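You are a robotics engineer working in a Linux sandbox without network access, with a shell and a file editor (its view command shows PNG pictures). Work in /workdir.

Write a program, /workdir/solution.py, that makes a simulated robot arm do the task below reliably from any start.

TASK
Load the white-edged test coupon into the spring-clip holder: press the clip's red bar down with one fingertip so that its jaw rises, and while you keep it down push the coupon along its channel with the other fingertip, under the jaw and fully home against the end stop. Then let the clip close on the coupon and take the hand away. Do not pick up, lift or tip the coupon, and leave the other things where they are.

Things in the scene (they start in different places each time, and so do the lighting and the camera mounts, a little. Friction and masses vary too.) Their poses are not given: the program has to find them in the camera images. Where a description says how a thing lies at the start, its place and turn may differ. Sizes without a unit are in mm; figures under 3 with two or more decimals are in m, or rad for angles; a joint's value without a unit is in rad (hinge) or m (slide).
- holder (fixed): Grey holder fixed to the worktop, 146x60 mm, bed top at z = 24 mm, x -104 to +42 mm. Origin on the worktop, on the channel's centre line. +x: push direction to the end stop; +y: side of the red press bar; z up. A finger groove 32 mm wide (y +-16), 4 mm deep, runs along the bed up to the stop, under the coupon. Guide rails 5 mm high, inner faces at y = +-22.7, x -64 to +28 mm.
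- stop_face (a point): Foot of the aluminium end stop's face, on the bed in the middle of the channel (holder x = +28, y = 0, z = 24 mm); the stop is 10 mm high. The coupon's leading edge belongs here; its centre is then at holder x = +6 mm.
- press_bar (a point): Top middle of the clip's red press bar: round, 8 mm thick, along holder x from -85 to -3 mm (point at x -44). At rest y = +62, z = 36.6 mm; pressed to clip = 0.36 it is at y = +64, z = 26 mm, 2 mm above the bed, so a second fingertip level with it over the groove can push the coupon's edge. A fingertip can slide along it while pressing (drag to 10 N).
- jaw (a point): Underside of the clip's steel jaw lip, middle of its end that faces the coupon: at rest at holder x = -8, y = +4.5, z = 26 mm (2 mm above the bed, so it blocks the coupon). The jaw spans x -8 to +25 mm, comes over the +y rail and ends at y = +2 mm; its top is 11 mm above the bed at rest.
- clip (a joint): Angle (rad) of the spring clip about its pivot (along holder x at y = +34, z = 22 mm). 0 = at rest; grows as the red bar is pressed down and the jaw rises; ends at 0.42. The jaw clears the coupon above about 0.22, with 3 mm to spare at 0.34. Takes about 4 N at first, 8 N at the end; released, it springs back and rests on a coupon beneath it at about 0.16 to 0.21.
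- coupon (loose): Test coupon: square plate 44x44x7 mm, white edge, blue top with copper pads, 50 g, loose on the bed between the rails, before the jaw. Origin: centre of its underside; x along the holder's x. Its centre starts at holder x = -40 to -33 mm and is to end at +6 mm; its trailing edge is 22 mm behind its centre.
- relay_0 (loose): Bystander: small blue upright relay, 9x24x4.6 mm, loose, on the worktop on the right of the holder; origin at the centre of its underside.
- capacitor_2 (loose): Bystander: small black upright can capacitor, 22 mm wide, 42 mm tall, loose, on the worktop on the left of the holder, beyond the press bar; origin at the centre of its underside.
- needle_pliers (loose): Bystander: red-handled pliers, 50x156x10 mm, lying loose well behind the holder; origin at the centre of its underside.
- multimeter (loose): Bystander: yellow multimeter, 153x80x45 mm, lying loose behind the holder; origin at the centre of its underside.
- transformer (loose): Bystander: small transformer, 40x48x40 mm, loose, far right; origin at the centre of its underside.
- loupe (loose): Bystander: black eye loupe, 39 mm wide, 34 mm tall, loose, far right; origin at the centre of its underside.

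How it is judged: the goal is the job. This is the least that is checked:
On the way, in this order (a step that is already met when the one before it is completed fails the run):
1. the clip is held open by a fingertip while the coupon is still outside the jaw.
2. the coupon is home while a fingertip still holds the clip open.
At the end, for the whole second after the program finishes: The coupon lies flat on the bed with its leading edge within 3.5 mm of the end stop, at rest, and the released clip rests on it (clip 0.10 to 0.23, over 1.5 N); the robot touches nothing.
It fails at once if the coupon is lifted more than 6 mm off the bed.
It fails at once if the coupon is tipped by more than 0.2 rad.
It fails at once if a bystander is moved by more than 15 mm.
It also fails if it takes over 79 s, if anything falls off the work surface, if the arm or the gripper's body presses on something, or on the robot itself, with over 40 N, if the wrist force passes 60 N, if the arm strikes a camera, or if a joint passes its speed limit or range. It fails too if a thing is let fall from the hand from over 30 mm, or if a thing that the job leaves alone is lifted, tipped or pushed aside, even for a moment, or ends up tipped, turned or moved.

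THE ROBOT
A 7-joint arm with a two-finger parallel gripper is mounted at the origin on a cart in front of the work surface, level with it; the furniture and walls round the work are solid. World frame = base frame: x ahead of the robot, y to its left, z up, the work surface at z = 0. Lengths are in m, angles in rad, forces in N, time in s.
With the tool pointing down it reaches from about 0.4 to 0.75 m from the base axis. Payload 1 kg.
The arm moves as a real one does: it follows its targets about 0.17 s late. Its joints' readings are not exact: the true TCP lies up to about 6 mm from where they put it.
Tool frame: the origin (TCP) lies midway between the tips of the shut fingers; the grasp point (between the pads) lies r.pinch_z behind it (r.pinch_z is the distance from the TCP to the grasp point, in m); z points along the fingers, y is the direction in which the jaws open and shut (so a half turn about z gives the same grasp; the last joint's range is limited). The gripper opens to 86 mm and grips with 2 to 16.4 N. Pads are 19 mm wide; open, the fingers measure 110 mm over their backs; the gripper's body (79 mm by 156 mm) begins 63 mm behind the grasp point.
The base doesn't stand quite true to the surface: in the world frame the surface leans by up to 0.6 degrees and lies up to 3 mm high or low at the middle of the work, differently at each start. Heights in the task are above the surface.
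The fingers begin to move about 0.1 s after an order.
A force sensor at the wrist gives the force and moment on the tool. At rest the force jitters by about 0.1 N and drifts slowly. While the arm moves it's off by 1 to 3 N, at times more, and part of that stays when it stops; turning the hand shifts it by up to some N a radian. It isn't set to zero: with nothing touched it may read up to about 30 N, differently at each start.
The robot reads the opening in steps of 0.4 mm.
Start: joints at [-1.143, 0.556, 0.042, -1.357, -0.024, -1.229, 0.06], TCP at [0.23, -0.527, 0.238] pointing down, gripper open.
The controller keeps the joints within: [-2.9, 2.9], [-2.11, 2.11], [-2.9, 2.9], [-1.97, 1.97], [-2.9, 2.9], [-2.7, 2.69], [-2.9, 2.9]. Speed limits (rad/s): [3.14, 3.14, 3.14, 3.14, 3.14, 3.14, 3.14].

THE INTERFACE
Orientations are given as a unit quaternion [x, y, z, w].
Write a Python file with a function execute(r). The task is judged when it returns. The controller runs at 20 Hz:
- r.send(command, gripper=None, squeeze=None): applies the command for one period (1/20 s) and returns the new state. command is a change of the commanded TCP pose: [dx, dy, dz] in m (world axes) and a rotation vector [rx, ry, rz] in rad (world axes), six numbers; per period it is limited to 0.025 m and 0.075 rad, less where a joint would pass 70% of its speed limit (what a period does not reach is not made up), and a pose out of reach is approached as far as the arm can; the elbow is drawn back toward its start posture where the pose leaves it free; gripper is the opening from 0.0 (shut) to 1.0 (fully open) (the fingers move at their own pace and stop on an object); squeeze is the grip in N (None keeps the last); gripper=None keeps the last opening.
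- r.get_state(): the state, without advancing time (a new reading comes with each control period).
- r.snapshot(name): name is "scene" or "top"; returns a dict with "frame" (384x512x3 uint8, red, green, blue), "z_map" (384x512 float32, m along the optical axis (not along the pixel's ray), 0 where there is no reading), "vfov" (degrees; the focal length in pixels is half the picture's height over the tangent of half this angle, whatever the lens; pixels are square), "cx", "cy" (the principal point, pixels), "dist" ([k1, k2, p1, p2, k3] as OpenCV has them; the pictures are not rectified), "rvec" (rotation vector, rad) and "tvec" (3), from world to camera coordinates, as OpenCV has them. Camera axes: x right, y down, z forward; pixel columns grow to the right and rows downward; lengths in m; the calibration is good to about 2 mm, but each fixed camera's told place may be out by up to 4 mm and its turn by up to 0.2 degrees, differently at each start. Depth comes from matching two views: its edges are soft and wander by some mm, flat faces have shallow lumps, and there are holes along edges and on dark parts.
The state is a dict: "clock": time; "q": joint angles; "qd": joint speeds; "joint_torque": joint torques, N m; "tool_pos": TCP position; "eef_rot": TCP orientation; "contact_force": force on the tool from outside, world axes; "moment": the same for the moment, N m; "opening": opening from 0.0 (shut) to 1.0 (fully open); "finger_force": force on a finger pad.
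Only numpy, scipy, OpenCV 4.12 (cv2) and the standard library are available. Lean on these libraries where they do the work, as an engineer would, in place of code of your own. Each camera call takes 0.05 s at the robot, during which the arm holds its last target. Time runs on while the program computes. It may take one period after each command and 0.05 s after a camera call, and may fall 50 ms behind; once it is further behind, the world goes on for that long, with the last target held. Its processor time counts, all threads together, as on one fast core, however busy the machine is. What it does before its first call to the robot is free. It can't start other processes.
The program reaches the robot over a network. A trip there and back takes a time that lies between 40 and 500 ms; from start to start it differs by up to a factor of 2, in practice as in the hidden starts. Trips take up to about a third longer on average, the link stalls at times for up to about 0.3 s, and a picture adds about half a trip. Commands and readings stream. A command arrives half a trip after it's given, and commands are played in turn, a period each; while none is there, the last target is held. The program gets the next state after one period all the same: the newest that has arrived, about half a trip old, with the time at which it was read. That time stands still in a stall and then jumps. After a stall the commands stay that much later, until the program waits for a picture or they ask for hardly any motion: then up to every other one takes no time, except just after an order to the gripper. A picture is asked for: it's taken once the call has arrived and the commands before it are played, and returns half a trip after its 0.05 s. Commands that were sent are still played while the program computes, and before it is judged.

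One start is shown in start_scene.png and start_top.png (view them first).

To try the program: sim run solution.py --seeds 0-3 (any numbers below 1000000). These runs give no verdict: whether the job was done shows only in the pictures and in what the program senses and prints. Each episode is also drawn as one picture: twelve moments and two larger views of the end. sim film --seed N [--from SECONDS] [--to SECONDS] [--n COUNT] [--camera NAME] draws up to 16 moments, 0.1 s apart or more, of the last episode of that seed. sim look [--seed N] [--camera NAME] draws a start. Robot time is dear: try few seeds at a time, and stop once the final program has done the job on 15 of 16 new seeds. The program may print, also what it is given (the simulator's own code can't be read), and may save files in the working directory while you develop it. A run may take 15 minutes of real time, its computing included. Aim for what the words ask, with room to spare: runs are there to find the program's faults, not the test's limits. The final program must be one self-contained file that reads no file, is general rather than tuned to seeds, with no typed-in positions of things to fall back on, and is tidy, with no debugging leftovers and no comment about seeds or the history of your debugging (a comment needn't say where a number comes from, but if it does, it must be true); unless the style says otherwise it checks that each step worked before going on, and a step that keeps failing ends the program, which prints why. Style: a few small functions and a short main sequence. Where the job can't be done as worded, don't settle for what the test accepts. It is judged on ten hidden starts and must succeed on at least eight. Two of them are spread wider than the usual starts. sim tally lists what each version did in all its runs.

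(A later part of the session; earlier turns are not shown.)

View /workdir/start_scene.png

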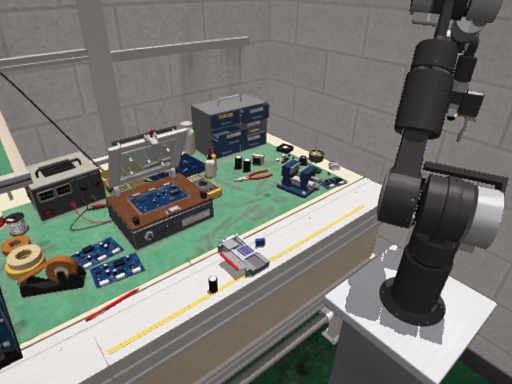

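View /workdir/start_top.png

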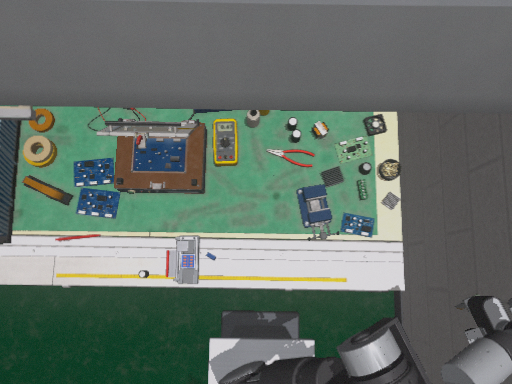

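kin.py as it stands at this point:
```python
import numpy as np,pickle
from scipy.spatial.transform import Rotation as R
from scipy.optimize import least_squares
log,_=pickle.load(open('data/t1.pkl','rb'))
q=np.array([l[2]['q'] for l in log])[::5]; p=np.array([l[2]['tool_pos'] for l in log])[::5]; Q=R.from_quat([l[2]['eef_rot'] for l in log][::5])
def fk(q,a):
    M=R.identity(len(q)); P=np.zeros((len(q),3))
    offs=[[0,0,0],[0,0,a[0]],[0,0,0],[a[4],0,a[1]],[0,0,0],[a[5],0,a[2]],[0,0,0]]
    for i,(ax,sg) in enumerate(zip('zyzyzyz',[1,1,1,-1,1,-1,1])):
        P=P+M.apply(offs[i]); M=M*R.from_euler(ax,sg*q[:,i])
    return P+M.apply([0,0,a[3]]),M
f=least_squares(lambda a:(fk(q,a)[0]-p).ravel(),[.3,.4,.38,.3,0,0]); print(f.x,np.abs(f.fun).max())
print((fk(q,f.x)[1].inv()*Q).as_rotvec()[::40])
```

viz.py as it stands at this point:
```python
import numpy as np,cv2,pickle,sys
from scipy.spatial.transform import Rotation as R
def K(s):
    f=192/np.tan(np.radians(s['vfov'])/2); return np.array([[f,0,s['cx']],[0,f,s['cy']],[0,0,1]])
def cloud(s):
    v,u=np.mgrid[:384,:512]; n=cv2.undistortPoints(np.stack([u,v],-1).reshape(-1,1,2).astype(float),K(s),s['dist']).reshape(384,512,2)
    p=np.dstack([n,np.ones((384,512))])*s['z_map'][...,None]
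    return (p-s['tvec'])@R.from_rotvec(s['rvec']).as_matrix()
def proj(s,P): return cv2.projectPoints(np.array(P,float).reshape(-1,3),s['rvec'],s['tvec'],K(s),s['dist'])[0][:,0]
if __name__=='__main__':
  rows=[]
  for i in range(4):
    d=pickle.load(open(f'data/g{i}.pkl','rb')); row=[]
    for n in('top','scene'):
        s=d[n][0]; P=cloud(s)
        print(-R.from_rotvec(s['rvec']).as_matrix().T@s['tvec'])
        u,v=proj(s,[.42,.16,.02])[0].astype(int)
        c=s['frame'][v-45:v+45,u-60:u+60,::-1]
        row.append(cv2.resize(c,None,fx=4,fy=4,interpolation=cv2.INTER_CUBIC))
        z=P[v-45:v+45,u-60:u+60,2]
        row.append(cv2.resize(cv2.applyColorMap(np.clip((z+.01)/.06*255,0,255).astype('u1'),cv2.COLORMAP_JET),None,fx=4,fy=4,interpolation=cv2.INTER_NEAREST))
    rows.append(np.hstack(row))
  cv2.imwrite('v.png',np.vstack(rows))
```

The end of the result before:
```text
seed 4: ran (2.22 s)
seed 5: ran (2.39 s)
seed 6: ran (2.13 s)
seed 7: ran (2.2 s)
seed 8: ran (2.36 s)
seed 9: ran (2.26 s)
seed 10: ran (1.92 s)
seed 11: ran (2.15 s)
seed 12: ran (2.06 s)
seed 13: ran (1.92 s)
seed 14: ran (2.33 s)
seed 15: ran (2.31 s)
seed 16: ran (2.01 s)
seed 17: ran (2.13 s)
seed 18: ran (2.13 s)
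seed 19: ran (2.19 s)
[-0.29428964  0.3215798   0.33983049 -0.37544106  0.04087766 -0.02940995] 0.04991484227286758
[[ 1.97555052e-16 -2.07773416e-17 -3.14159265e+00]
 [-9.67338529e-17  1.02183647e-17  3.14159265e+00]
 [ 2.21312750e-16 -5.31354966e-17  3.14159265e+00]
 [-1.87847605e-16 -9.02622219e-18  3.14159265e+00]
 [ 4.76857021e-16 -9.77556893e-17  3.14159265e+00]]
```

```bash
cd /workdir; cat >> kin.py <<'E'
M=R.identity(len(q)); A=[np.tile(np.eye(3),(len(q),1,1))]
for i,(ax,sg) in enumerate(zip('zyzyzyz',[1,1,1,-1,1,-1,1])):
    M=M*R.from_euler(ax,sg*q[:,i]); A.append(M.as_matrix())
A=np.concatenate(A,2).reshape(-1,24)
x=np.linalg.lstsq(A,p.ravel(),rcond=1e-9)[0]; print(x.reshape(8,3).round(4),np.abs(A@x-p.ravel()).max())
np.save('data/kin.npy',x.reshape(8,3))
E
python3 kin.py; cat > v4.py <<'E'
from viz import *
o=[]
for i in range(20):
    s=pickle.load(open(f'data/g{i}.pkl','rb'))['top'][0]
    X,Y=np.meshgrid(np.arange(.72,.32,-.00125),np.arange(.32,-.18,-.00125),indexing='ij')
    uv=proj(s,np.stack([X,Y,0*X+.03],-1)).reshape(*X.shape,2).astype('f4')
    o.append(cv2.remap(s['frame'][...,::-1],uv,None,cv2.INTER_LINEAR))
cv2.imwrite('v.png',np.vstack([np.hstack(o[i:i+5]) for i in range(0,20,5)]))
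E
python3 v4.py
```

View /workdir/v.png

```text
[-0.29428964  0.3215798   0.33983049 -0.37544106  0.04087766 -0.02940995] 0.04991484227286758
[[ 1.97555052e-16 -2.07773416e-17 -3.14159265e+00]
 [-9.67338529e-17  1.02183647e-17  3.14159265e+00]
 [ 2.21312750e-16 -5.31354966e-17  3.14159265e+00]
 [-1.87847605e-16 -9.02622219e-18  3.14159265e+00]
 [ 4.76857021e-16 -9.77556893e-17  3.14159265e+00]]
[[ 0.     -0.      0.1411]
 [-0.      0.0471  0.1411]
 [ 0.      0.0471  0.2266]
 [-0.     -0.0363  0.2266]
 [-0.     -0.0363  0.1759]
 [ 0.     -0.0229  0.1759]
 [-0.     -0.0229  0.1546]
 [-0.      0.      0.1546]] 8.326672684688674e-16
```

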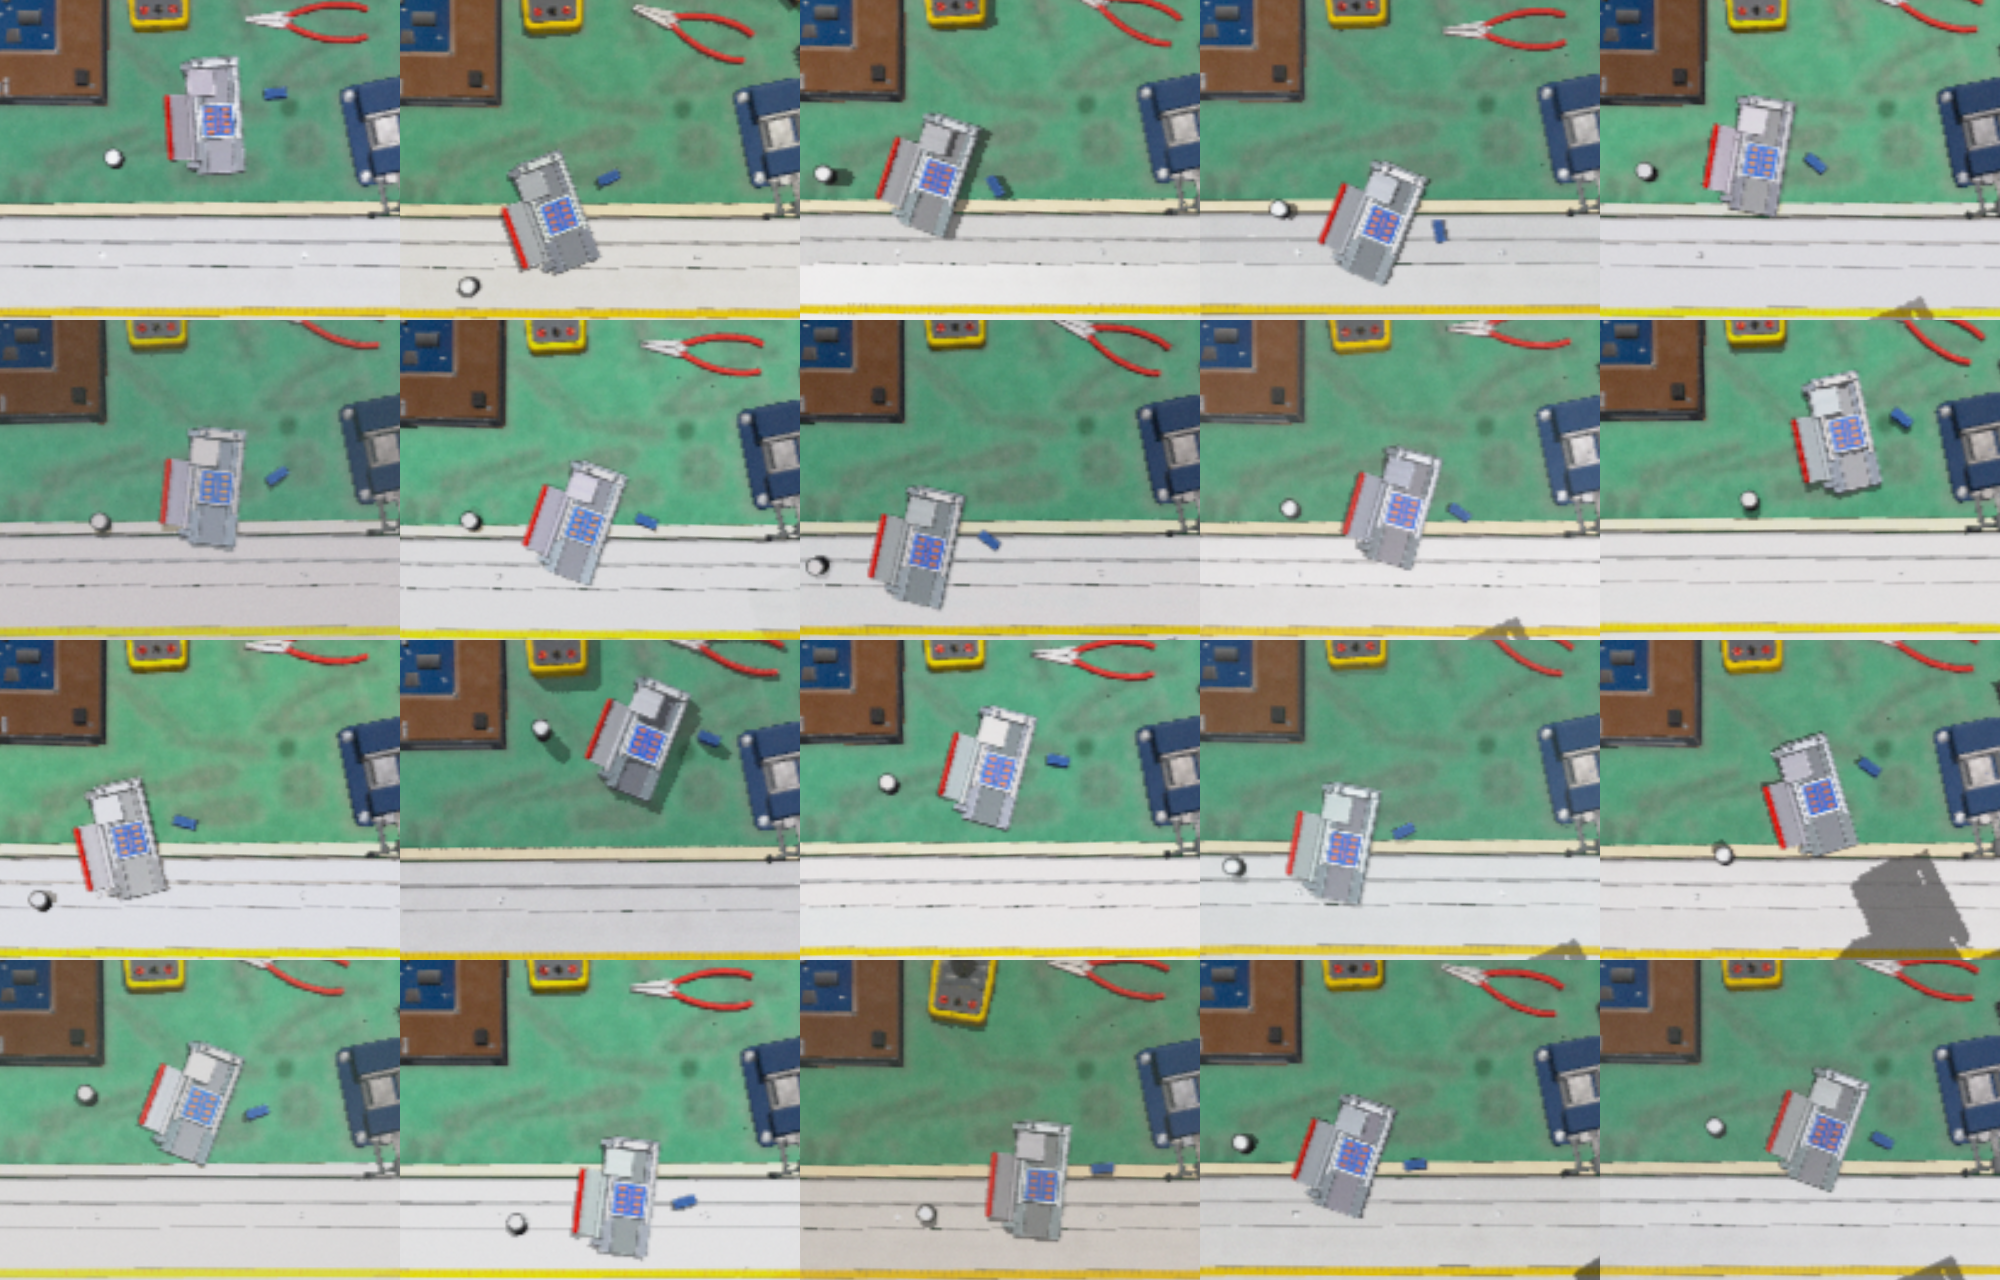

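```bash
cd /workdir; cat > vis.py <<'E'
import numpy as np,cv2,pickle,time
from scipy.spatial.transform import Rotation
from scipy import ndimage
from viz import proj
def plan(shot,pts):
    uv=proj(shot,pts).reshape(*pts.shape[:2],2).astype('f4')
    return cv2.remap(shot['frame'].astype('f4'),uv,None,cv2.INTER_LINEAR)
for i in range(20):
  d=pickle.load(open(f'data/g{i}.pkl','rb')); res=[]
  for cam in('top','scene'):
    s=d[cam][0]
    x,y=np.mgrid[.25:.8:.002,-.35:.45:.002]; G=np.dstack([x,y,0*x+.0326])
    im=plan(s,G); r,g,b=np.moveaxis(im,2,0)
    red=(r-np.maximum(g,b))/(r+20); blue=(b-g)/(b+20)
    lab,n=ndimage.label(red>.35)
    for k in range(1,n+1):
        m=lab==k
        if m.sum()<60: continue
        m=ndimage.binary_dilation(m,iterations=2); w=np.clip(red[m]-.15,0,None); p=G[m][:,:2]
        c=np.average(p,0,w); ev,V=np.linalg.eigh(np.cov(p.T,aweights=w)); W,L=np.sqrt(12*ev)
        if not(.06<L<.11 and W<.025): continue
        a=V[:,1]*np.sign(V[0,1]); nn=np.array([-a[1],a[0]])
        h=np.dstack([(G[...,:2]-c)@a-.044,(G[...,:2]-c)@nn+.062])
        box=(abs(h[...,0]+.036)<.03)&(abs(h[...,1])<.024)
        col=(im.max(2)-im.min(2))/(im.max(2)+20)
        cm=ndimage.binary_fill_holes(ndimage.binary_closing((blue>.15)&box,iterations=3))
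        if cm.sum()<20: print('   other',cam,L,W); continue
        res.append(np.r_[c*1e3,np.degrees(np.arctan2(a[1],a[0])),L*1e3,W*1e3,h[cm].mean(0)*1e3,np.sqrt(cm.sum())*2])
  np.set_printoptions(suppress=True,linewidth=200,precision=1)
  print(i,res[0],(res[1]-res[0]) if len(res)>1 else None)
E
python3 vis.py
cat > reach.py <<'E'
import numpy as np
from scipy.spatial.transform import Rotation as R
from scipy.optimize import least_squares
X=np.load('data/kin.npy')
def fk(q):
    M=R.identity(); P=X[0].copy()
    for i,(ax,sg) in enumerate(zip('zyzyzyz',[1,1,1,-1,1,-1,1])):
        M=M*R.from_euler(ax,sg*q[i]); P=P+M.apply(X[i+1])
    return P,M*R.from_euler('z',np.pi)
for tilt in (0,.1,.2,.3):
  for yaw in (-.7,0,.5):
    o=[]
    for x in (.32,.34,.36,.38,.40,.44,.65):
        Q=R.from_euler('ZY',[yaw,tilt])*R.from_quat([1,0,0,0])
        def f(q):
            P,M=fk(q); return np.r_[P-[x,0,.02],(M*Q.inv()).as_rotvec(),1e-3*(q[2]-.04)]
        o.append(least_squares(f,[0,.6,0,-1.8,0,-.8,0]).x[3])
    print(tilt,yaw,np.round(o,2))
E
python3 reach.py
```

```text
   other top 0.09997599688623571 0.012569604406196722
   other top 0.09734025482800851 0.011865146790049385
   other scene 0.09512973251566019 0.017730011824355286
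   other scene 0.08976801272774677 0.015273278690088498
0 [560.9 109.2   3.6  78.4   6.9 -39.2   0.   38.3] [ 1.8  4.8 -2.   6.5  4.1  0.3  1.5 -1.7]
   other top 0.09884517834033356 0.012602210479484312
   other top 0.09872635106263354 0.012233119928199802
1 [422.4 177.   20.5  78.8   8.1 -37.4  -0.3  38.5] [ 3.7 -2.8  0.1  1.5  4.1 -2.2  2.8 -1.3]
   other top 0.10009577321359454 0.012205853676512104
   other top 0.09795688450935602 0.012003021355525775
2 [510.4 209.9 -18.6  78.    7.2 -36.2  -0.5  38.5] [-8.4  4.8 -0.5  1.7  0.3 -1.3  1.7  0.6]
   other top 0.0997057861606983 0.012336365291908328
   other top 0.0965979863450573 0.01212496030344889
   other scene 0.09261364063436586 0.016389241364216708
   other scene 0.087653421962369 0.014038630500148707
3 [453.6 154.2 -22.3  79.1   7.4 -34.2   0.1  38.5] [-6.7 -3.8 -0.7  0.1  0.9  0.1  1.  -0.4]
   other top 0.09954567291497127 0.012150877026479233
   other top 0.09659260886292147 0.012030521206530313
4 [525.  181.4 -10.   77.5   7.3 -39.7   0.   39.8] [ 4.1  0.7 -1.3  5.6  1.6  1.5  2.2  0.9]
   other top 0.09929044390730253 0.012252395792397897
   other top 0.09801369190721142 0.01207167581024615
5 [507.  113.   -5.7  79.8   6.8 -33.7   0.1  39.2] [ 7.7 -3.1 -1.1  2.7  2.9 -0.   1.2 -0.1]
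   other top 0.09969103439984973 0.012518956251885602
   other top 0.09849887691404903 0.01170432912596143
   other scene 0.09522279746013851 0.016677523025104564
   other scene 0.08977394034109952 0.015599134963061116
6 [475.  151.4 -19.5  78.5   6.9 -34.8   0.2  39.2] [ 7.4 -4.1 -0.2  3.1  1.7 -0.   0.7 -0.4]
   other top 0.09964054121414384 0.012425982317358385
   other top 0.09789338071382032 0.011842056360201646
7 [438.2 223.  -12.3  79.2   7.3 -38.4  -0.2  39.7] [-5.3  0.2 -1.5  2.9  1.3  1.   2.  -1.2]
   other top 0.09884297950341189 0.012291438368945501
   other top 0.09797965531843479 0.012033249556877557
8 [491.2 128.3 -16.3  78.3   7.4 -36.2  -0.3  38.1] [ 2.9 -4.4 -0.5  2.7  1.3 -1.   1.5 -0.6]
   other top 0.0988815799938149 0.012222317821000396
   other top 0.09670684936052976 0.012033310245266047
9 [555.5  69.9  12.4  78.    7.  -33.8   0.3  39.1] [-6.3  2.4 -0.6  3.3  4.9 -2.9  1.9  0.4]
   other top 0.09959897130341881 0.012505118896363
   other top 0.09848122824319921 0.012195722105319527
   other scene 0.09532750167626104 0.018022138146197467
   other scene 0.09096676682164792 0.015512758299954056
10 [446.6 216.2  13.2  78.7   7.5 -34.1  -0.1  39.6] [ 7.  -1.1 -1.   4.   3.5 -0.3  2.4 -2.6]
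   other top 0.09989520350011541 0.012645819602424732
   other top 0.09583919130283504 0.012482803155152584
11 [608.5  72.1 -21.8  77.8   7.1 -38.6   0.4  39.6] [-0.2  4.   0.3  1.4  1.3 -2.4  1.1  0.9]
   other top 0.10016553345675933 0.012477575721780852
   other top 0.09662564925655341 0.011752887296912363
   other scene 0.09634070597988557 0.01517300212463383
   other scene 0.08793292093434994 0.013252048224410357
12 [564.9 134.7 -15.   79.4   6.7 -37.   -0.   39. ] [ 0.8 -5.2 -1.1  0.7  1.3  0.9  1.1  0.8]
   other top 0.10008201387233276 0.012155092637409562
   other top 0.0968777173100631 0.011720260343704172
13 [467.3 201.7 -11.   78.    7.1 -40.2   0.2  38.3] [-2.8 -2.9 -1.3  4.7  1.8  2.1  0.5  0.3]
   other top 0.10055299406949252 0.012627425413573463
   other top 0.09650542446459805 0.012225043236796981
14 [498.7 102.6  16.8  78.5   7.7 -36.7  -0.1  38.6] [ 2.5 -1.3 -1.4  3.   4.7  0.9  2.1 -0.5]
   other top 0.10019296458981378 0.011998716041167229
   other top 0.09610490390103711 0.011537354059866427
15 [552.3 129.9 -20.9  77.6   7.  -35.9  -0.1  38.2] [-8.8 -0.5 -0.8  2.6  0.8  1.5  2.2  2.4]
   other top 0.09913557495273506 0.01242384515950996
   other top 0.09666064172555608 0.012127355077690015
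   other scene 0.09542034755169862 0.016894323168396497
   other scene 0.08875626147161329 0.01462866590215433
16 [419.1  96.8  -6.9  78.4   7.1 -35.2  -0.3  39.5] [ 3.4  5.  -2.   7.2  2.7 -0.1  1.9  0.1]
   other top 0.10027692278300068 0.012505878478291217
   other top 0.09848190107785879 0.012006373951855774
17 [439.7  81.   -6.   78.5   7.5 -38.6   0.1  37.9] [ 7.7 -0.  -1.1  4.5  3.3  0.3  2.1 -0.6]
   other top 0.09995001799972718 0.012235765467608793
   other top 0.09741427285176282 0.011814717099580334
18 [483.4 189.8 -19.4  78.3   7.1 -32.4   0.2  38.6] [-3.1 -4.7 -0.9  2.6  1.  -1.   0.9 -0.2]
   other top 0.09888344455221837 0.01231855069569434
   other top 0.09746186206894866 0.012189121702694082
19 [519.7  96.6 -20.   78.4   7.  -38.8   0.2  38.9] [-6.4 -2.1 -1.3  3.3  1.5  1.9  1.4 -0.4]
0 -0.7 [-2.37 -2.32 -2.26 -2.2  -2.14 -2.02 -1.28]
0 0 [-2.37 -2.32 -2.26 -2.2  -2.14 -2.02 -1.28]
0 0.5 [-2.37 -2.32 -2.26 -2.2  -2.14 -2.02 -1.28]
0.1 -0.7 [-2.28 -2.22 -2.17 -2.11 -2.05 -1.93 -1.17]
0.1 0 [-2.28 -2.22 -2.16 -2.11 -2.05 -1.92 -1.14]
0.1 0.5 [-2.31 -2.25 -2.19 -2.13 -2.07 -1.94 -1.17]
0.2 -0.7 [-2.2  -2.14 -2.08 -2.03 -1.97 -1.84 -1.04]
0.2 0 [-2.19 -2.13 -2.07 -2.01 -1.95 -1.82 -0.99]
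0.2 0.5 [-2.23 -2.17 -2.11 -2.05 -1.99 -1.86 -1.04]
0.3 -0.7 [-2.12 -2.06 -2.01 -1.95 -1.89 -1.76 -0.91]
0.3 0 [-2.1  -2.04 -1.98 -1.92 -1.86 -1.73 -0.82]
0.3 0.5 [-2.15 -2.09 -2.03 -1.97 -1.91 -1.78 -0.9 ]
```

```bash
cd /workdir; cat > solution.py <<'E'
"""Load the test coupon into the spring-clip holder.

The top camera finds the holder, a few light touches fix its place to the arm's own
readings, then one fingertip holds the red bar down while the other pushes the coupon home.
Lengths are in m. Hand positions are in the holder's frame and refer to the "tip": the point
midway between the lowest, leading edges of the two fingertips.
"""
import cv2
import numpy as np
from scipy import ndimage
from scipy.spatial.transform import Rotation

# Holder and coupon
BED_Z, GROOVE_Z, GROOVE_HALF = 0.024, 0.020, 0.016
RAIL_X, RAIL_TOP, STOP_X = -0.064, 0.029, 0.028
BAR_X, BAR_Y, BAR_TOP, BAR_RADIUS, BAR_DOWN = -0.044, 0.062, 0.0366, 0.004, 0.026
COUPON_SIZE, COUPON_TOP = 0.044, 0.031

# Hand
FINGER_WIDTH, FINGER_THICKNESS, FULL_OPENING, SQUEEZE = 0.019, 0.007, 0.086, 16.0
LEAN = 0.25           # rad; keeps the wrist far enough from the base when the holder is near
SPAN = 0.063          # between the fingers' middles: one on the channel's axis, one on the bar
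PERIOD = 0.05
TOUCH_SPEED, TOUCH_FORCE = 0.004, 3.0
X, Y, Z = np.eye(3)


class StepFailed(Exception):
    """A step did not have the effect it should have."""


def require(condition, reason):
    if not condition:
        raise StepFailed(reason)


def colours_at(shot, points):
    """Redness and blueness of a picture at a grid of world points."""
    focal = shot["frame"].shape[0] / 2 / np.tan(np.radians(shot["vfov"]) / 2)
    lens = np.array([[focal, 0, shot["cx"]], [0, focal, shot["cy"]], [0, 0, 1]])
    pixels = cv2.projectPoints(points.reshape(-1, 3), shot["rvec"], shot["tvec"], lens, shot["dist"])[0]
    pixels = pixels.reshape(*points.shape[:2], 2).astype(np.float32)
    red, green, blue = cv2.split(cv2.remap(shot["frame"].astype(np.float32), pixels, None, cv2.INTER_LINEAR))
    return (red - np.maximum(green, blue)) / (red + 20), (blue - green) / (blue + 20)


def grid(x_range, y_range, z, step):
    x, y = np.meshgrid(np.arange(*x_range, step), np.arange(*y_range, step), indexing="ij")
    return np.dstack([x, y, np.full_like(x, z)])


def find_coupon(shot, origin, axes):
    """Holder-frame points of the coupon's blue top, as far as it shows in the channel."""
    points = grid((-0.075, 0.04), (-0.03, 0.03), COUPON_TOP, 0.001)
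    blue = colours_at(shot, origin + points @ axes.T)[1] > 0.15
    return points[ndimage.binary_fill_holes(ndimage.binary_closing(blue, iterations=5))]


def find_holder(shot):
    """Origin and axes of the holder: a red bar of the right size with the coupon beside it."""
    points = grid((0.25, 0.85), (-0.45, 0.5), BAR_TOP - BAR_RADIUS, 0.0025)
    redness = colours_at(shot, points)[0]
    labels, _ = ndimage.label(redness > 0.35)
    for label in np.flatnonzero(np.bincount(labels.ravel()) > 35)[1:]:
        blob = ndimage.binary_dilation(labels == label, iterations=2)
        weights = np.clip(redness[blob] - 0.15, 0, None)
        middle = np.average(points[blob], axis=0, weights=weights)
        spread, directions = np.linalg.eigh(np.cov(points[blob][:, :2].T, aweights=weights))
        width, length = np.sqrt(12 * spread)
        if width > 0.014 or not 0.065 < length < 0.095:
            continue
        for x, y in (directions[:, 1], -directions[:, 1]):
            axes = Rotation.from_euler("z", np.arctan2(y, x)).as_matrix()
            origin = middle - axes @ [BAR_X, BAR_Y, BAR_TOP - BAR_RADIUS]
            coupon = find_coupon(shot, origin, axes)
            if len(coupon) > 800 and abs(coupon[:, 1].mean()) < 0.005:
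                return origin, axes
    raise StepFailed("no red bar with a coupon beside it is in view")


class Hand:
    """Moves the leaning hand in the holder's frame."""

    def __init__(self, r, origin, axes):
        self.r, self.origin, self.axes = r, origin.copy(), axes
        self.attitude = Rotation.from_matrix(axes) * Rotation.from_euler("xy", [np.pi, LEAN])
        self.state = r.get_state()

    @property
    def tip(self):
        edge = Rotation.from_quat(self.state["eef_rot"]).apply(X * FINGER_WIDTH / 2)
        return (self.state["tool_pos"] + edge - self.origin) @ self.axes

    @property
    def force(self):
        return self.state["contact_force"] @ self.axes

    def step(self, shift=(0, 0, 0), turn=(0, 0, 0), **grip):
        self.state = self.r.send(np.r_[self.axes @ shift, turn], **grip)

    def settle(self):
        """Wait until the readings have caught up with the commands."""
        track = []
        for _ in range(60):
            self.step()
            track.append((self.state["clock"], self.tip))
            recent = [tip for clock, tip in track if clock > track[-1][0] - 0.25]
            if track[-1][0] - track[0][0] > 0.6 and len(recent) > 2 and np.ptp(recent, axis=0).max() < 0.0003:
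                return

    def glide(self, shift, speed, turn=np.zeros(3)):
        """Send a smooth straight move, without waiting for its end."""
        duration = max(np.linalg.norm(shift) / speed, np.linalg.norm(turn) / 0.6, 0.3)
        phase = np.linspace(0, np.pi, int(duration / PERIOD) + 1)
        for share in -np.diff(np.cos(phase)) / 2:
            self.step(share * np.asarray(shift), share * turn)

    def move(self, goal, speed=0.04, tolerance=0.001):
        """Bring the tip to a point, in the working attitude."""
        for _ in range(3):
            turn = (self.attitude * Rotation.from_quat(self.state["eef_rot"]).inv()).as_rotvec()
            self.glide(goal - self.tip, speed, turn)
            self.settle()
            if np.linalg.norm(goal - self.tip) < tolerance:
                return
        raise StepFailed(f"the hand stays {np.round(1000 * (goal - self.tip), 1)} mm from its goal")

    def set_gap(self, gap):
        self.step(gripper=gap / FULL_OPENING, squeeze=SQUEEZE)

    def touch(self, direction, reach, rebound=0.0015):
        """Creep until something resists; return where, or None if nothing does within reach."""
        start, zero, sent = self.tip, self.force, 0.0
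        while sent < reach + 0.003:
            self.step(direction * TOUCH_SPEED * PERIOD)
            sent += TOUCH_SPEED * PERIOD
            if (zero - self.force) @ direction > TOUCH_FORCE:
                contact = self.tip
                self.step(direction * ((contact - start) @ direction - sent - rebound))
                self.settle()
                return contact
        self.settle()
        return None


def execute(r):
    origin, axes = find_holder(r.snapshot("top"))
    hand = Hand(r, origin, axes)
    hand.set_gap(0)
    hand.move([-0.08, 0, 0.15], 0.25, 0.02)
    hand.move([-0.08, 0, 0.034], 0.1, 0.002)
    c = hand.touch(-Z, 0.026); print('z', c, hand.state['clock'], hand.state['q'])
    hand.origin += Z * (c[2] - GROOVE_Z)
    a = hand.touch(Y, 0.02); print('y+', a)
    b = hand.touch(-Y, 0.02); print('y-', b, a - b, hand.state['clock'])
    hand.origin += axes @ Y * (a[1] + b[1]) / 2
    hand.glide(Z * 0.006, 0.04); hand.settle()
    hand.move([-0.08, -0.030, 0.026])
    c = hand.touch(X, 0.028); print('x', c, hand.state['clock'])
    hand.origin += axes @ X * (c[0] - RAIL_X + (RAIL_TOP - c[2]) * np.tan(LEAN))
    hand.move([-0.072, -0.030, 0.044], tolerance=0.003)
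    hand.set_gap(SPAN - FINGER_THICKNESS)
    hand.move([-0.072, SPAN / 2, 0.041])
    hand.settle()
    f0 = hand.force
    c = hand.touch(-Z, 0.008, 0); print('bar', c, hand.state['clock'], hand.state['opening'])
    hand.glide([0, 0, BAR_DOWN - hand.tip[2]], 0.006); hand.settle()
    print('pressed', hand.tip, hand.force - f0)
    r.snapshot('scene')
    hand.glide([-0.024 - hand.tip[0], 0, 0], 0.012); hand.settle()
    print('pushed', hand.tip, hand.force - f0)
    c = hand.touch(X, 0.01); print('stop', c, hand.state['clock'])
    r.snapshot('scene')
    hand.glide(-X * 0.002, 0.01)
    hand.glide(Z * 0.016, 0.012)
    hand.glide(Z * 0.1, 0.1)
    hand.glide([0, -0.2, 0.05], 0.2); hand.settle()
    cp = find_coupon(r.snapshot('top'), origin, axes); print(cp.min(0), cp.max(0), len(cp))
    r.snapshot('scene')
E
cat > shim.py <<'E'

_execute = execute
def execute(r):
    import pickle, os
    log=[]; pics=[]; hands=[]
    class W:
        pinch_z=r.pinch_z
        def get_state(s): return r.get_state()
        def snapshot(s,n):
            p=r.snapshot(n); pics.append((n,p)); return p
        def send(s,c,**k):
            st=r.send(c,**k); h=hands[-1]; log.append((np.array(c),st,h.origin.copy(),h.axes)); return st
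    i0=Hand.__init__
    def init(s,*a): i0(s,*a); hands.append(s)
    Hand.__init__=init
    try: _execute(W())
    finally:
        Hand.__init__=i0
        print('log id %d'%(int(abs(pics[0][1]['tvec'][0])*1e6)))
        pickle.dump((log,pics),open('data/run_%d.pkl'%(int(abs(pics[0][1]['tvec'][0])*1e6)),'wb'))
E
cat > plot.py <<'E'
import sys,pickle,numpy as np,cv2
from scipy.spatial.transform import Rotation as R
log,pics=pickle.load(open(f'data/run_{sys.argv[1]}.pkl','rb'))
t0,t1=float(sys.argv[2]),float(sys.argv[3])
o,A=log[-1][2],log[-1][3]
t=np.array([l[1]['clock'] for l in log])
tip=np.array([(l[1]['tool_pos']+R.from_quat(l[1]['eef_rot']).apply([.0095,0,0])-o)@A for l in log])*1e3
F=np.array([l[1]['contact_force']@A for l in log]); m=(t>t0)&(t<t1); F-=F[m][0]
cmd=np.cumsum([l[0][:3]@A for l in log],0)*1e3; cmd+=tip[m][0]-cmd[m][0]
im=np.full((1400,1900,3),255,'u1')
def pl(k,ys,cols,lo=None,hi=None):
    lo=min(y[m].min() for y in ys) if lo is None else lo; hi=max(y[m].max() for y in ys) if hi is None else hi
    f=lambda y:(k*350+340-(np.clip(y,lo,hi)-lo)/(hi-lo)*330)
    st=[s for s in(1,2,5,10,20,50,100) if (hi-lo)/s<18][0]
    for v in np.arange(np.ceil(lo/st)*st,hi,st):
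        cv2.line(im,(40,int(f(v))),(1900,int(f(v))),(220,)*3); cv2.putText(im,'%g'%v,(0,int(f(v))+4),0,.45,(0,0,0))
    for y,c in zip(ys,cols): cv2.polylines(im,[np.c_[40+(t[m]-t0)/(t1-t0)*1850,f(y[m])].astype('i4')],False,c,1,cv2.LINE_AA)
for s in range(int(t0)+1,int(t1)+1):
    x=int(40+(s-t0)/(t1-t0)*1850); cv2.line(im,(x,0),(x,1400),(235,)*3); cv2.putText(im,str(s),(x,1395),0,.45,(0,0,0))
for k in range(3): pl(k,[cmd[:,k],tip[:,k]],[(150,150,150),(0,0,0)],*( (17,46) if k==2 else ()))
pl(3,F.T,[(0,0,255),(0,160,0),(255,0,0)])
cv2.imwrite('v.png',im)
E
cat solution.py shim.py > dev.py; sim run dev.py --seeds 16
```

```text
seed 16: ran (50.23 s)
  peaks (forces smoothed over 0.04 s; joint_speed as a share of its limit): {'wrist_N': 15.16, 'joint_speed': 0.42}
  printed:
    z [-0.07998499 -0.00021275  0.02283868] 9.75 [ 0.19339404  0.6967836  -0.09719957 -1.94977029  0.1749835  -0.75067371
      0.08937677]
    y+ [-0.08003625 -0.00012089  0.01991934]
    y- [-0.08011528 -0.00046066  0.02007726] [ 7.90388462e-05  3.39768919e-04 -1.57922494e-04] 14.1333
    x [-0.06090629 -0.03012433  0.02588027] 23.9833
    bar [-0.0718307   0.03190234  0.03414595] 31.2333 0.6505143792377834
    pressed [-0.07170049  0.03273167  0.0277244 ] [0.04738849 1.29280209 6.78365865]
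    pushed [-0.03854368  0.03226629  0.02476364] [-8.10080606  1.58150684  7.26681743]
    stop None 41.9917
    [-0.019 -0.022  0.031] [0.021 0.019 0.031] 1115
    log id 44554
seed 16 drawn, picture: /workdir/pics/film_22_16.png
1 run
```

```bash
cd /workdir; python3 plot.py 44554 6.5 45
```

View /workdir/v.png

View /workdir/pics/film_22_16.png

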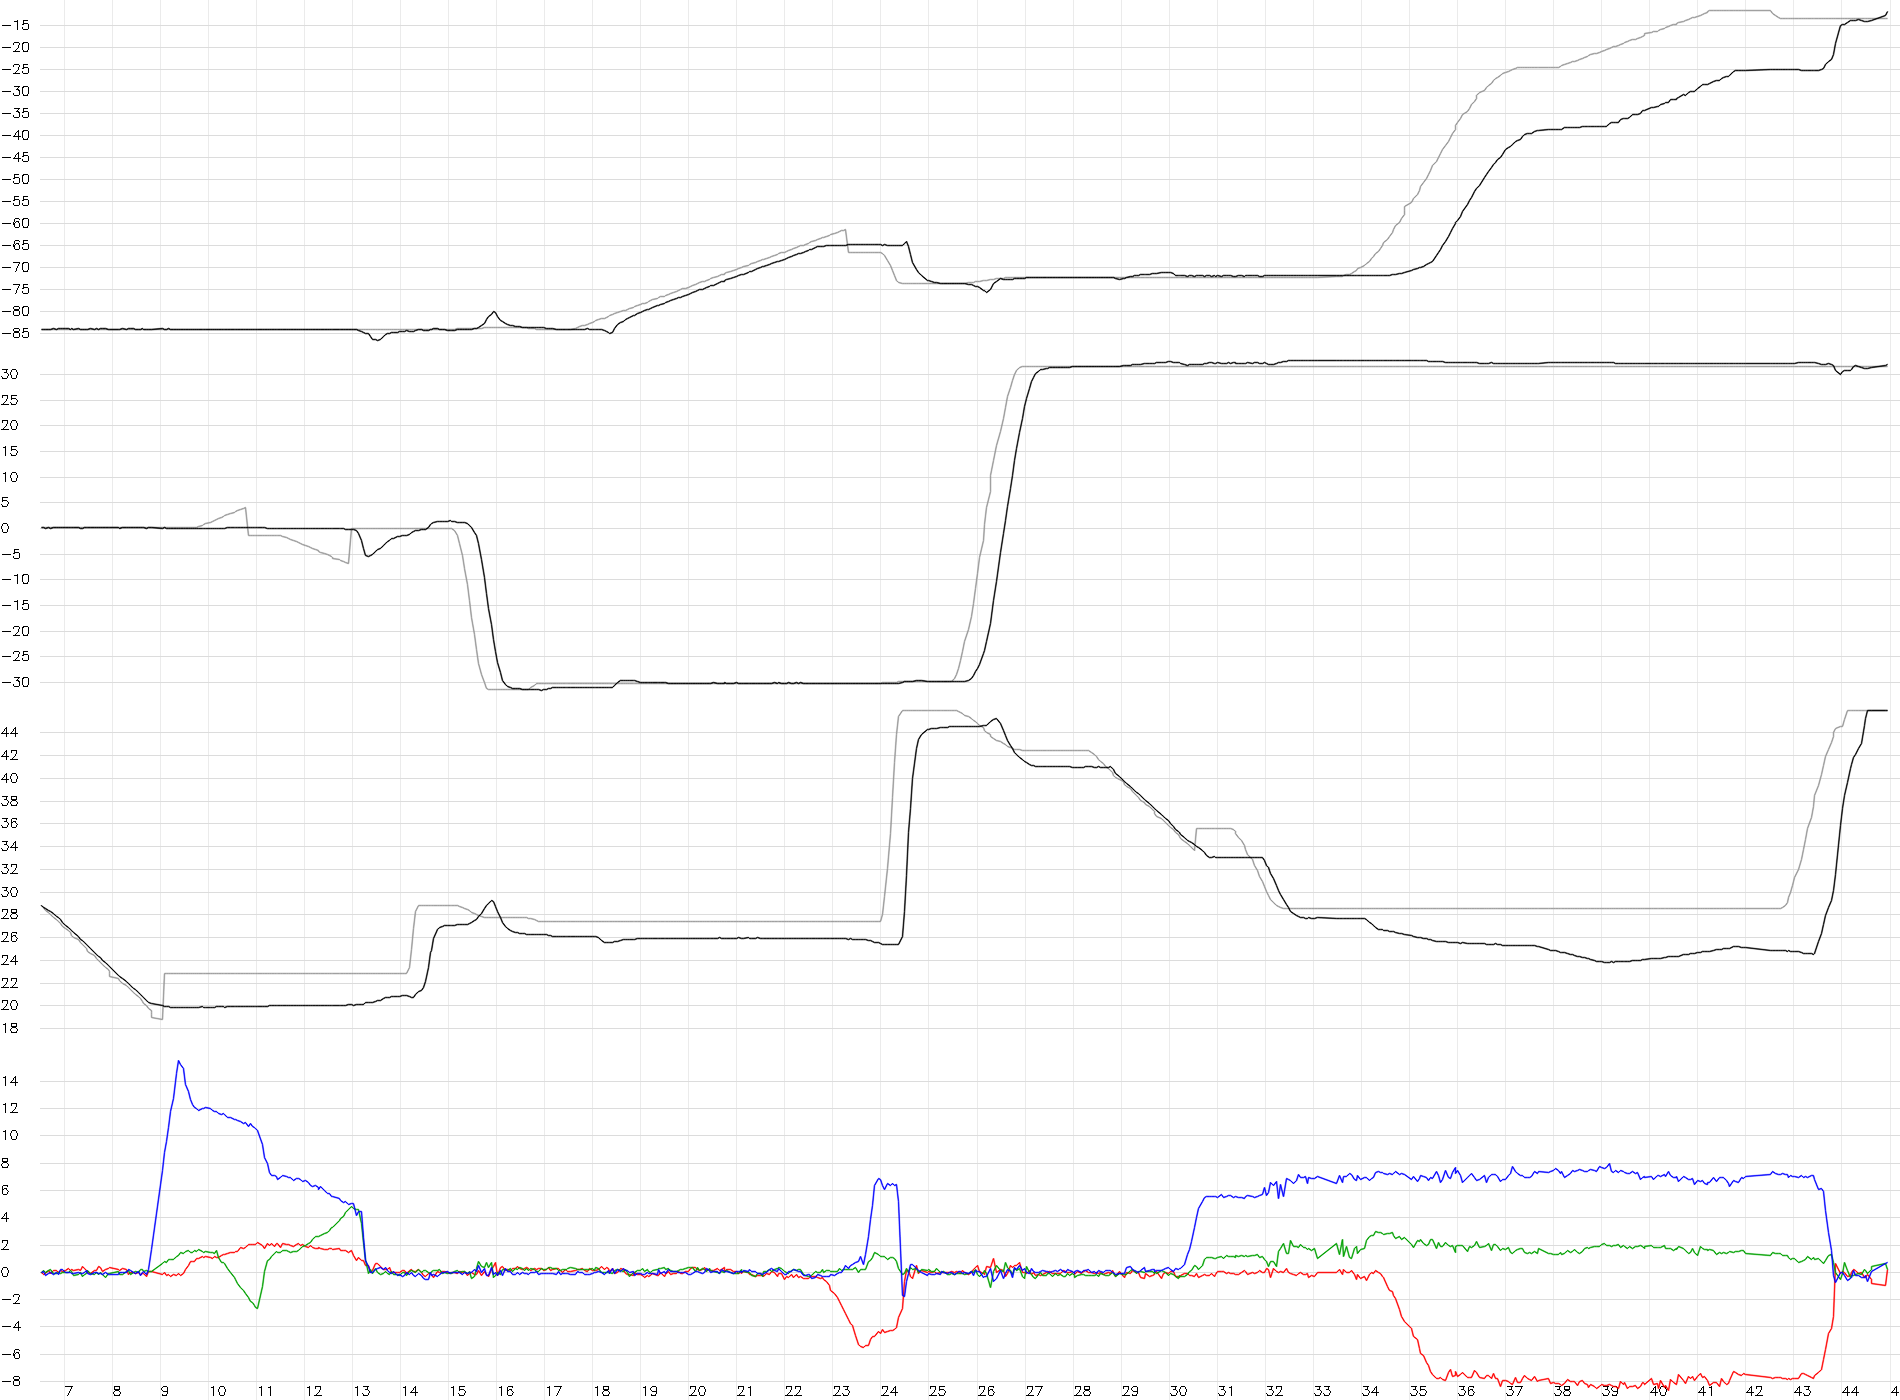

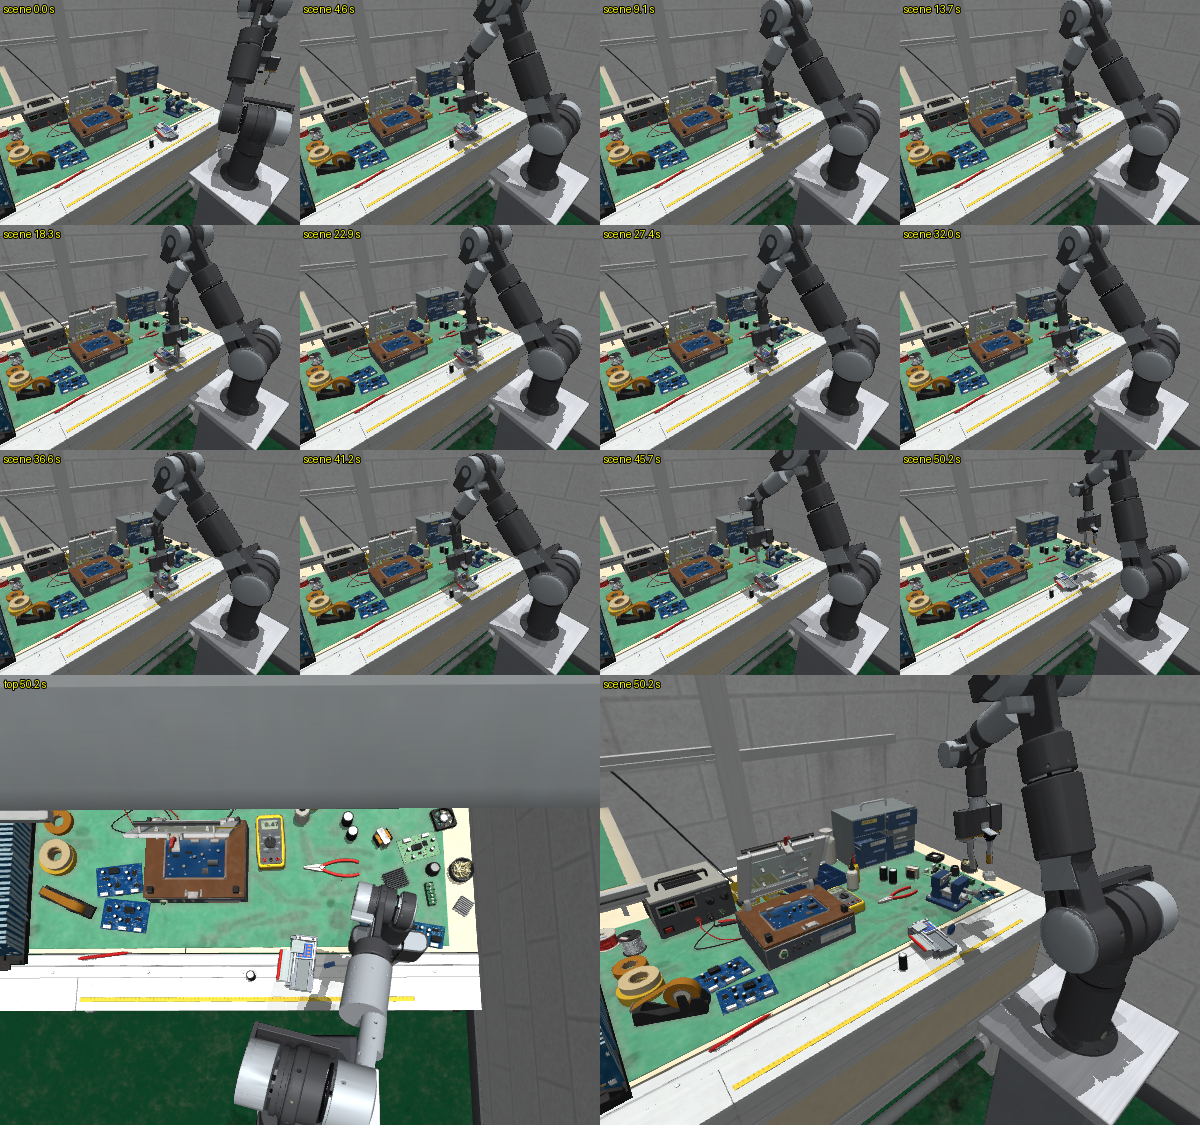

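```bash
cd /workdir; cat > att.py <<'E'
import sys,pickle,numpy as np
from scipy.spatial.transform import Rotation as R
np.set_printoptions(suppress=True,linewidth=200,precision=1)
log,pics=pickle.load(open(f'data/run_{sys.argv[1]}.pkl','rb'))
o,A=log[-1][2],log[-1][3]; att=R.from_matrix(A)*R.from_euler('xy',[np.pi,.25])
F0=None
for l in log[::int(sys.argv[4])]:
    s=l[1]
    if not float(sys.argv[2])<s['clock']<float(sys.argv[3]): continue
    Q=R.from_quat(s['eef_rot'])
    if F0 is None: F0=s['contact_force'];M0=s['moment']
    print('%.2f'%s['clock'],(s['tool_pos']+Q.apply([.0095,0,0])-o)@A*1e3,'mrad',(Q*att.inv()).as_rotvec()@A*1e3,'F',(s['contact_force']-F0)@A,'M',(s['moment']-M0)@A*100,'%.1f'%(s['opening']*86),'%.1f'%s['finger_force'])
E
python3 att.py 44554 28 45 6
```

```text
28.23 [-72.1  31.5  41. ] mrad [ 0.   0.1 -0.1] F [0. 0. 0.] M [0. 0. 0.] 55.9 0.0
28.53 [-72.1  31.5  41. ] mrad [ 0.   0.1 -0.1] F [-0.1 -0.2 -0. ] M [-0.3  0.6  0.5] 55.9 0.0
28.82 [-72.1  31.5  40.8] mrad [-0.1  0.4  0.1] F [ 0.1  0.1 -0.1] M [-0.1 -0.7  0.1] 55.9 0.0
29.12 [-72.1  31.7  39.6] mrad [-0.1  0.7 -0.3] F [-0.  -0.   0.2] M [-0.1 -0.1 -0.8] 55.9 0.0
29.41 [-71.6  32.   38.4] mrad [ 0.  -0.7 -0.5] F [-0.4  0.2  0. ] M [ 0.8  0.8 -1.3] 55.9 0.0
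29.70 [-71.3  32.2  37.3] mrad [ 0.4 -1.4  0.8] F [-0.1  0.2 -0.1] M [ 0.4  0.7 -0.8] 55.9 0.0
30.03 [-71.   32.5  36.1] mrad [ 0.6 -2.   1.6] F [0.  0.1 0.1] M [-0.2  0.9 -0.2] 55.9 0.0
30.32 [-71.8  31.9  34.8] mrad [ 0.2 -0.6  0.8] F [-0.1 -0.2  0.5] M [ 2.7  0.6 -0.8] 55.9 0.2
30.62 [-71.8  31.9  33.9] mrad [ 0.9 -0.2  0.6] F [-0.4  0.3  4.6] M [27.  20.6 -3.9] 55.9 1.9
30.93 [-71.8  32.2  33.1] mrad [ 1.3 -0.3  0.4] F [-0.4  1.1  5.5] M [40.  24.  -5.8] 55.9 2.1
31.23 [-71.8  32.2  33.1] mrad [ 1.3 -0.3  0.4] F [-0.1  1.3  5.5] M [40.8 23.5 -5.9] 55.9 2.1
31.51 [-71.8  32.2  33.1] mrad [ 1.3 -0.3  0.3] F [-0.1  1.4  5.4] M [40.5 24.1 -6. ] 55.9 2.1
31.83 [-71.8  32.2  33.1] mrad [ 1.3 -0.3  0.3] F [-0.1  1.5  5.4] M [40.8 23.7 -6.4] 55.9 2.1
32.12 [-71.8  31.9  31.7] mrad [ 1.  -0.3  0.2] F [-0.4  1.   6.5] M [ 44.6  26.2 -10.1] 55.9 2.7
32.44 [-71.7  32.5  28.9] mrad [ 1.7 -0.4  0.6] F [0.3 1.5 6.8] M [ 54.1  32.5 -11. ] 55.9 3.1
32.74 [-71.7  32.7  27.8] mrad [ 2.1 -0.4  1.5] F [-0.1  2.2  6.8] M [59.4 30.5 -7.7] 55.9 3.1
33.02 [-71.7  32.8  27.7] mrad [ 2.2 -0.3  0.9] F [-0.3  1.9  6.8] M [57.8 31.3 -9.3] 55.9 3.1
33.68 [-71.7  32.7  27.7] mrad [ 2.3 -0.4  1.6] F [-0.   2.1  6.9] M [59.7 29.7 -5.9] 55.9 3.1
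33.98 [-71.7  32.8  27.7] mrad [ 2.3 -0.4  1.6] F [-0.5  1.8  6.7] M [60.  30.3 -7.2] 55.9 3.1
34.30 [-71.8  32.8  26.9] mrad [2.7 0.9 0.3] F [0.1 3.1 7.2] M [ 76.7  26.9 -13.2] 55.9 3.1
34.59 [-71.6  32.8  26.6] mrad [2.9 6.1 0. ] F [-1.4  3.   7.1] M [75.1 52.7 -9.4] 55.9 3.2
34.90 [-71.1  32.8  26.3] mrad [ 3.3 13.6 -0. ] F [-3.6  2.7  7. ] M [65.7 92.6 -0.6] 55.9 3.3
35.21 [-69.9  32.7  26. ] mrad [ 3.2 20.8  1.7] F [-5.6  2.4  6.8] M [ 66.9 131.8   6.3] 55.9 3.5
35.48 [-68.6  32.6  25.8] mrad [ 2.9 28.2  4. ] F [-7.5  2.5  6.8] M [ 65.3 175.   12.8] 55.9 3.7
35.81 [-62.7  32.3  25.6] mrad [ 2.8 28.6  5.3] F [-7.4  2.1  6.8] M [ 59.9 173.   15.4] 55.9 3.8
36.06 [-58.2  32.3  25.5] mrad [ 3.  29.1  6.2] F [-7.5  2.1  6.9] M [ 55.1 172.2  13.5] 55.9 3.8
36.40 [-52.   32.2  25.5] mrad [ 2.9 29.3  6. ] F [-7.4  2.4  6.6] M [ 54.8 173.3  13.1] 55.9 3.9
36.71 [-47.1  32.2  25.4] mrad [ 2.9 29.4  6.2] F [-7.8  1.7  7. ] M [ 54.7 173.6  14.6] 55.9 3.9
37.01 [-43.2  32.2  25.3] mrad [ 2.8 29.5  6. ] F [-8.   1.8  6.7] M [ 53.  173.5  13.7] 55.9 3.9
37.31 [-40.7  32.2  25.3] mrad [ 2.7 30.5  6.1] F [-8.1  1.9  7. ] M [ 52.1 178.6  14.3] 55.9 3.9
37.61 [-38.9  32.2  25.3] mrad [ 2.8 30.2  6.7] F [-7.6  1.7  7.3] M [ 51.  178.1  17.2] 55.9 3.9
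37.90 [-38.6  32.3  25. ] mrad [ 2.6 31.2  6.6] F [-7.8  1.5  7.2] M [ 52.4 184.3  17.1] 55.9 3.9
38.17 [-38.6  32.3  24.7] mrad [ 2.4 32.2  6.9] F [-8.3  1.5  7.2] M [ 52.2 189.   17.5] 55.9 4.0
38.50 [-38.   32.3  24.4] mrad [ 2.1 32.2  6.8] F [-8.3  1.6  7.4] M [ 52.  183.   15.3] 55.9 4.0
38.76 [-37.9  32.3  24.1] mrad [ 2.2 33.1  7. ] F [-8.3  1.9  7.4] M [ 56.1 188.5  15.1] 55.9 4.0
39.11 [-37.8  32.3  23.8] mrad [ 2.1 35.   7. ] F [-8.3  2.1  7.6] M [ 62.1 188.6  13.3] 55.9 4.0
39.40 [-36.3  32.2  23.9] mrad [ 2.  34.1  7.5] F [-8.   1.9  7.3] M [ 57.5 187.3  16. ] 55.9 4.1
39.71 [-35.2  32.2  24. ] mrad [ 2.  34.3  7.3] F [-8.4  2.1  7.1] M [ 57.2 188.5  15.9] 55.9 4.1
39.90 [-34.3  32.1  24.1] mrad [ 2.1 33.9  7.3] F [-8.2  2.   6.8] M [ 57.6 187.2  16.9] 55.9 4.0
40.31 [-32.5  32.1  24.3] mrad [ 2.1 33.5  7.3] F [-8.5  2.1  7. ] M [ 54.6 188.6  16.6] 55.9 4.0
40.56 [-31.6  32.1  24.4] mrad [ 2.1 33.5  7.3] F [-8.2  1.8  6.9] M [ 54.5 187.6  17.9] 55.9 4.0
40.89 [-29.8  32.1  24.6] mrad [ 2.2 32.3  7.1] F [-7.7  1.9  6.7] M [ 53.4 182.4  17.2] 55.9 3.9
41.20 [-28.3  32.1  24.8] mrad [ 2.3 31.4  7.1] F [-7.9  1.8  6.3] M [ 51.9 180.2  16.1] 55.9 3.9
41.50 [-26.9  32.1  25. ] mrad [ 2.3 30.7  7.1] F [-7.8  1.5  6.8] M [ 50.8 175.6  17.5] 55.9 3.8
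41.79 [-25.1  32.1  25.2] mrad [ 2.5 28.9  6.6] F [-7.4  1.6  6.5] M [ 50.3 170.6  15.1] 55.9 3.8
42.55 [-25.   32.1  24.9] mrad [ 2.2 30.7  6.8] F [-7.8  1.6  7.3] M [ 47.9 182.2  16.4] 55.9 3.9
42.88 [-25.   32.1  24.8] mrad [ 2.  30.8  6.9] F [-7.9  1.4  7. ] M [ 45.2 181.5  18.5] 55.9 3.9
43.17 [-25.   32.3  24.7] mrad [ 1.4 30.7  7.3] F [-7.5  0.9  7. ] M [ 38.3 175.   19.4] 55.9 4.0
43.43 [-25.1  32.3  24.6] mrad [ 1.3 31.1  6.8] F [-7.6  1.1  6.6] M [ 42.7 173.5  18.5] 55.9 3.9
43.77 [-22.6  32.   29.2] mrad [ 0.2 23.4 -0.1] F [-4.2  1.5  1.5] M [32.4 85.  -3. ] 55.9 1.9
44.06 [-14.6  30.8  38.4] mrad [-0.6  2.5 -1.2] F [-0.   0.9 -0.4] M [ 3.8  0.4 -1.1] 55.9 0.0
44.35 [-13.6  31.5  42.6] mrad [ 0.1  0.3 -0. ] F [-0.1  0.  -0.4] M [ 1.2 -0.9 -0.3] 55.9 0.0
44.62 [-13.8  31.3  55.1] mrad [-0.1  1.6 -0.5] F [-0.9  0.5 -0. ] M [ 1.8  0.1 -1.7] 55.9 0.0
44.96 [-11.8  32.   96.4] mrad [ 2.5 -4.6 -0.1] F [0.2 0.3 0.6] M [ 2.2 -1.1 -0.1] 55.9 0.0
```

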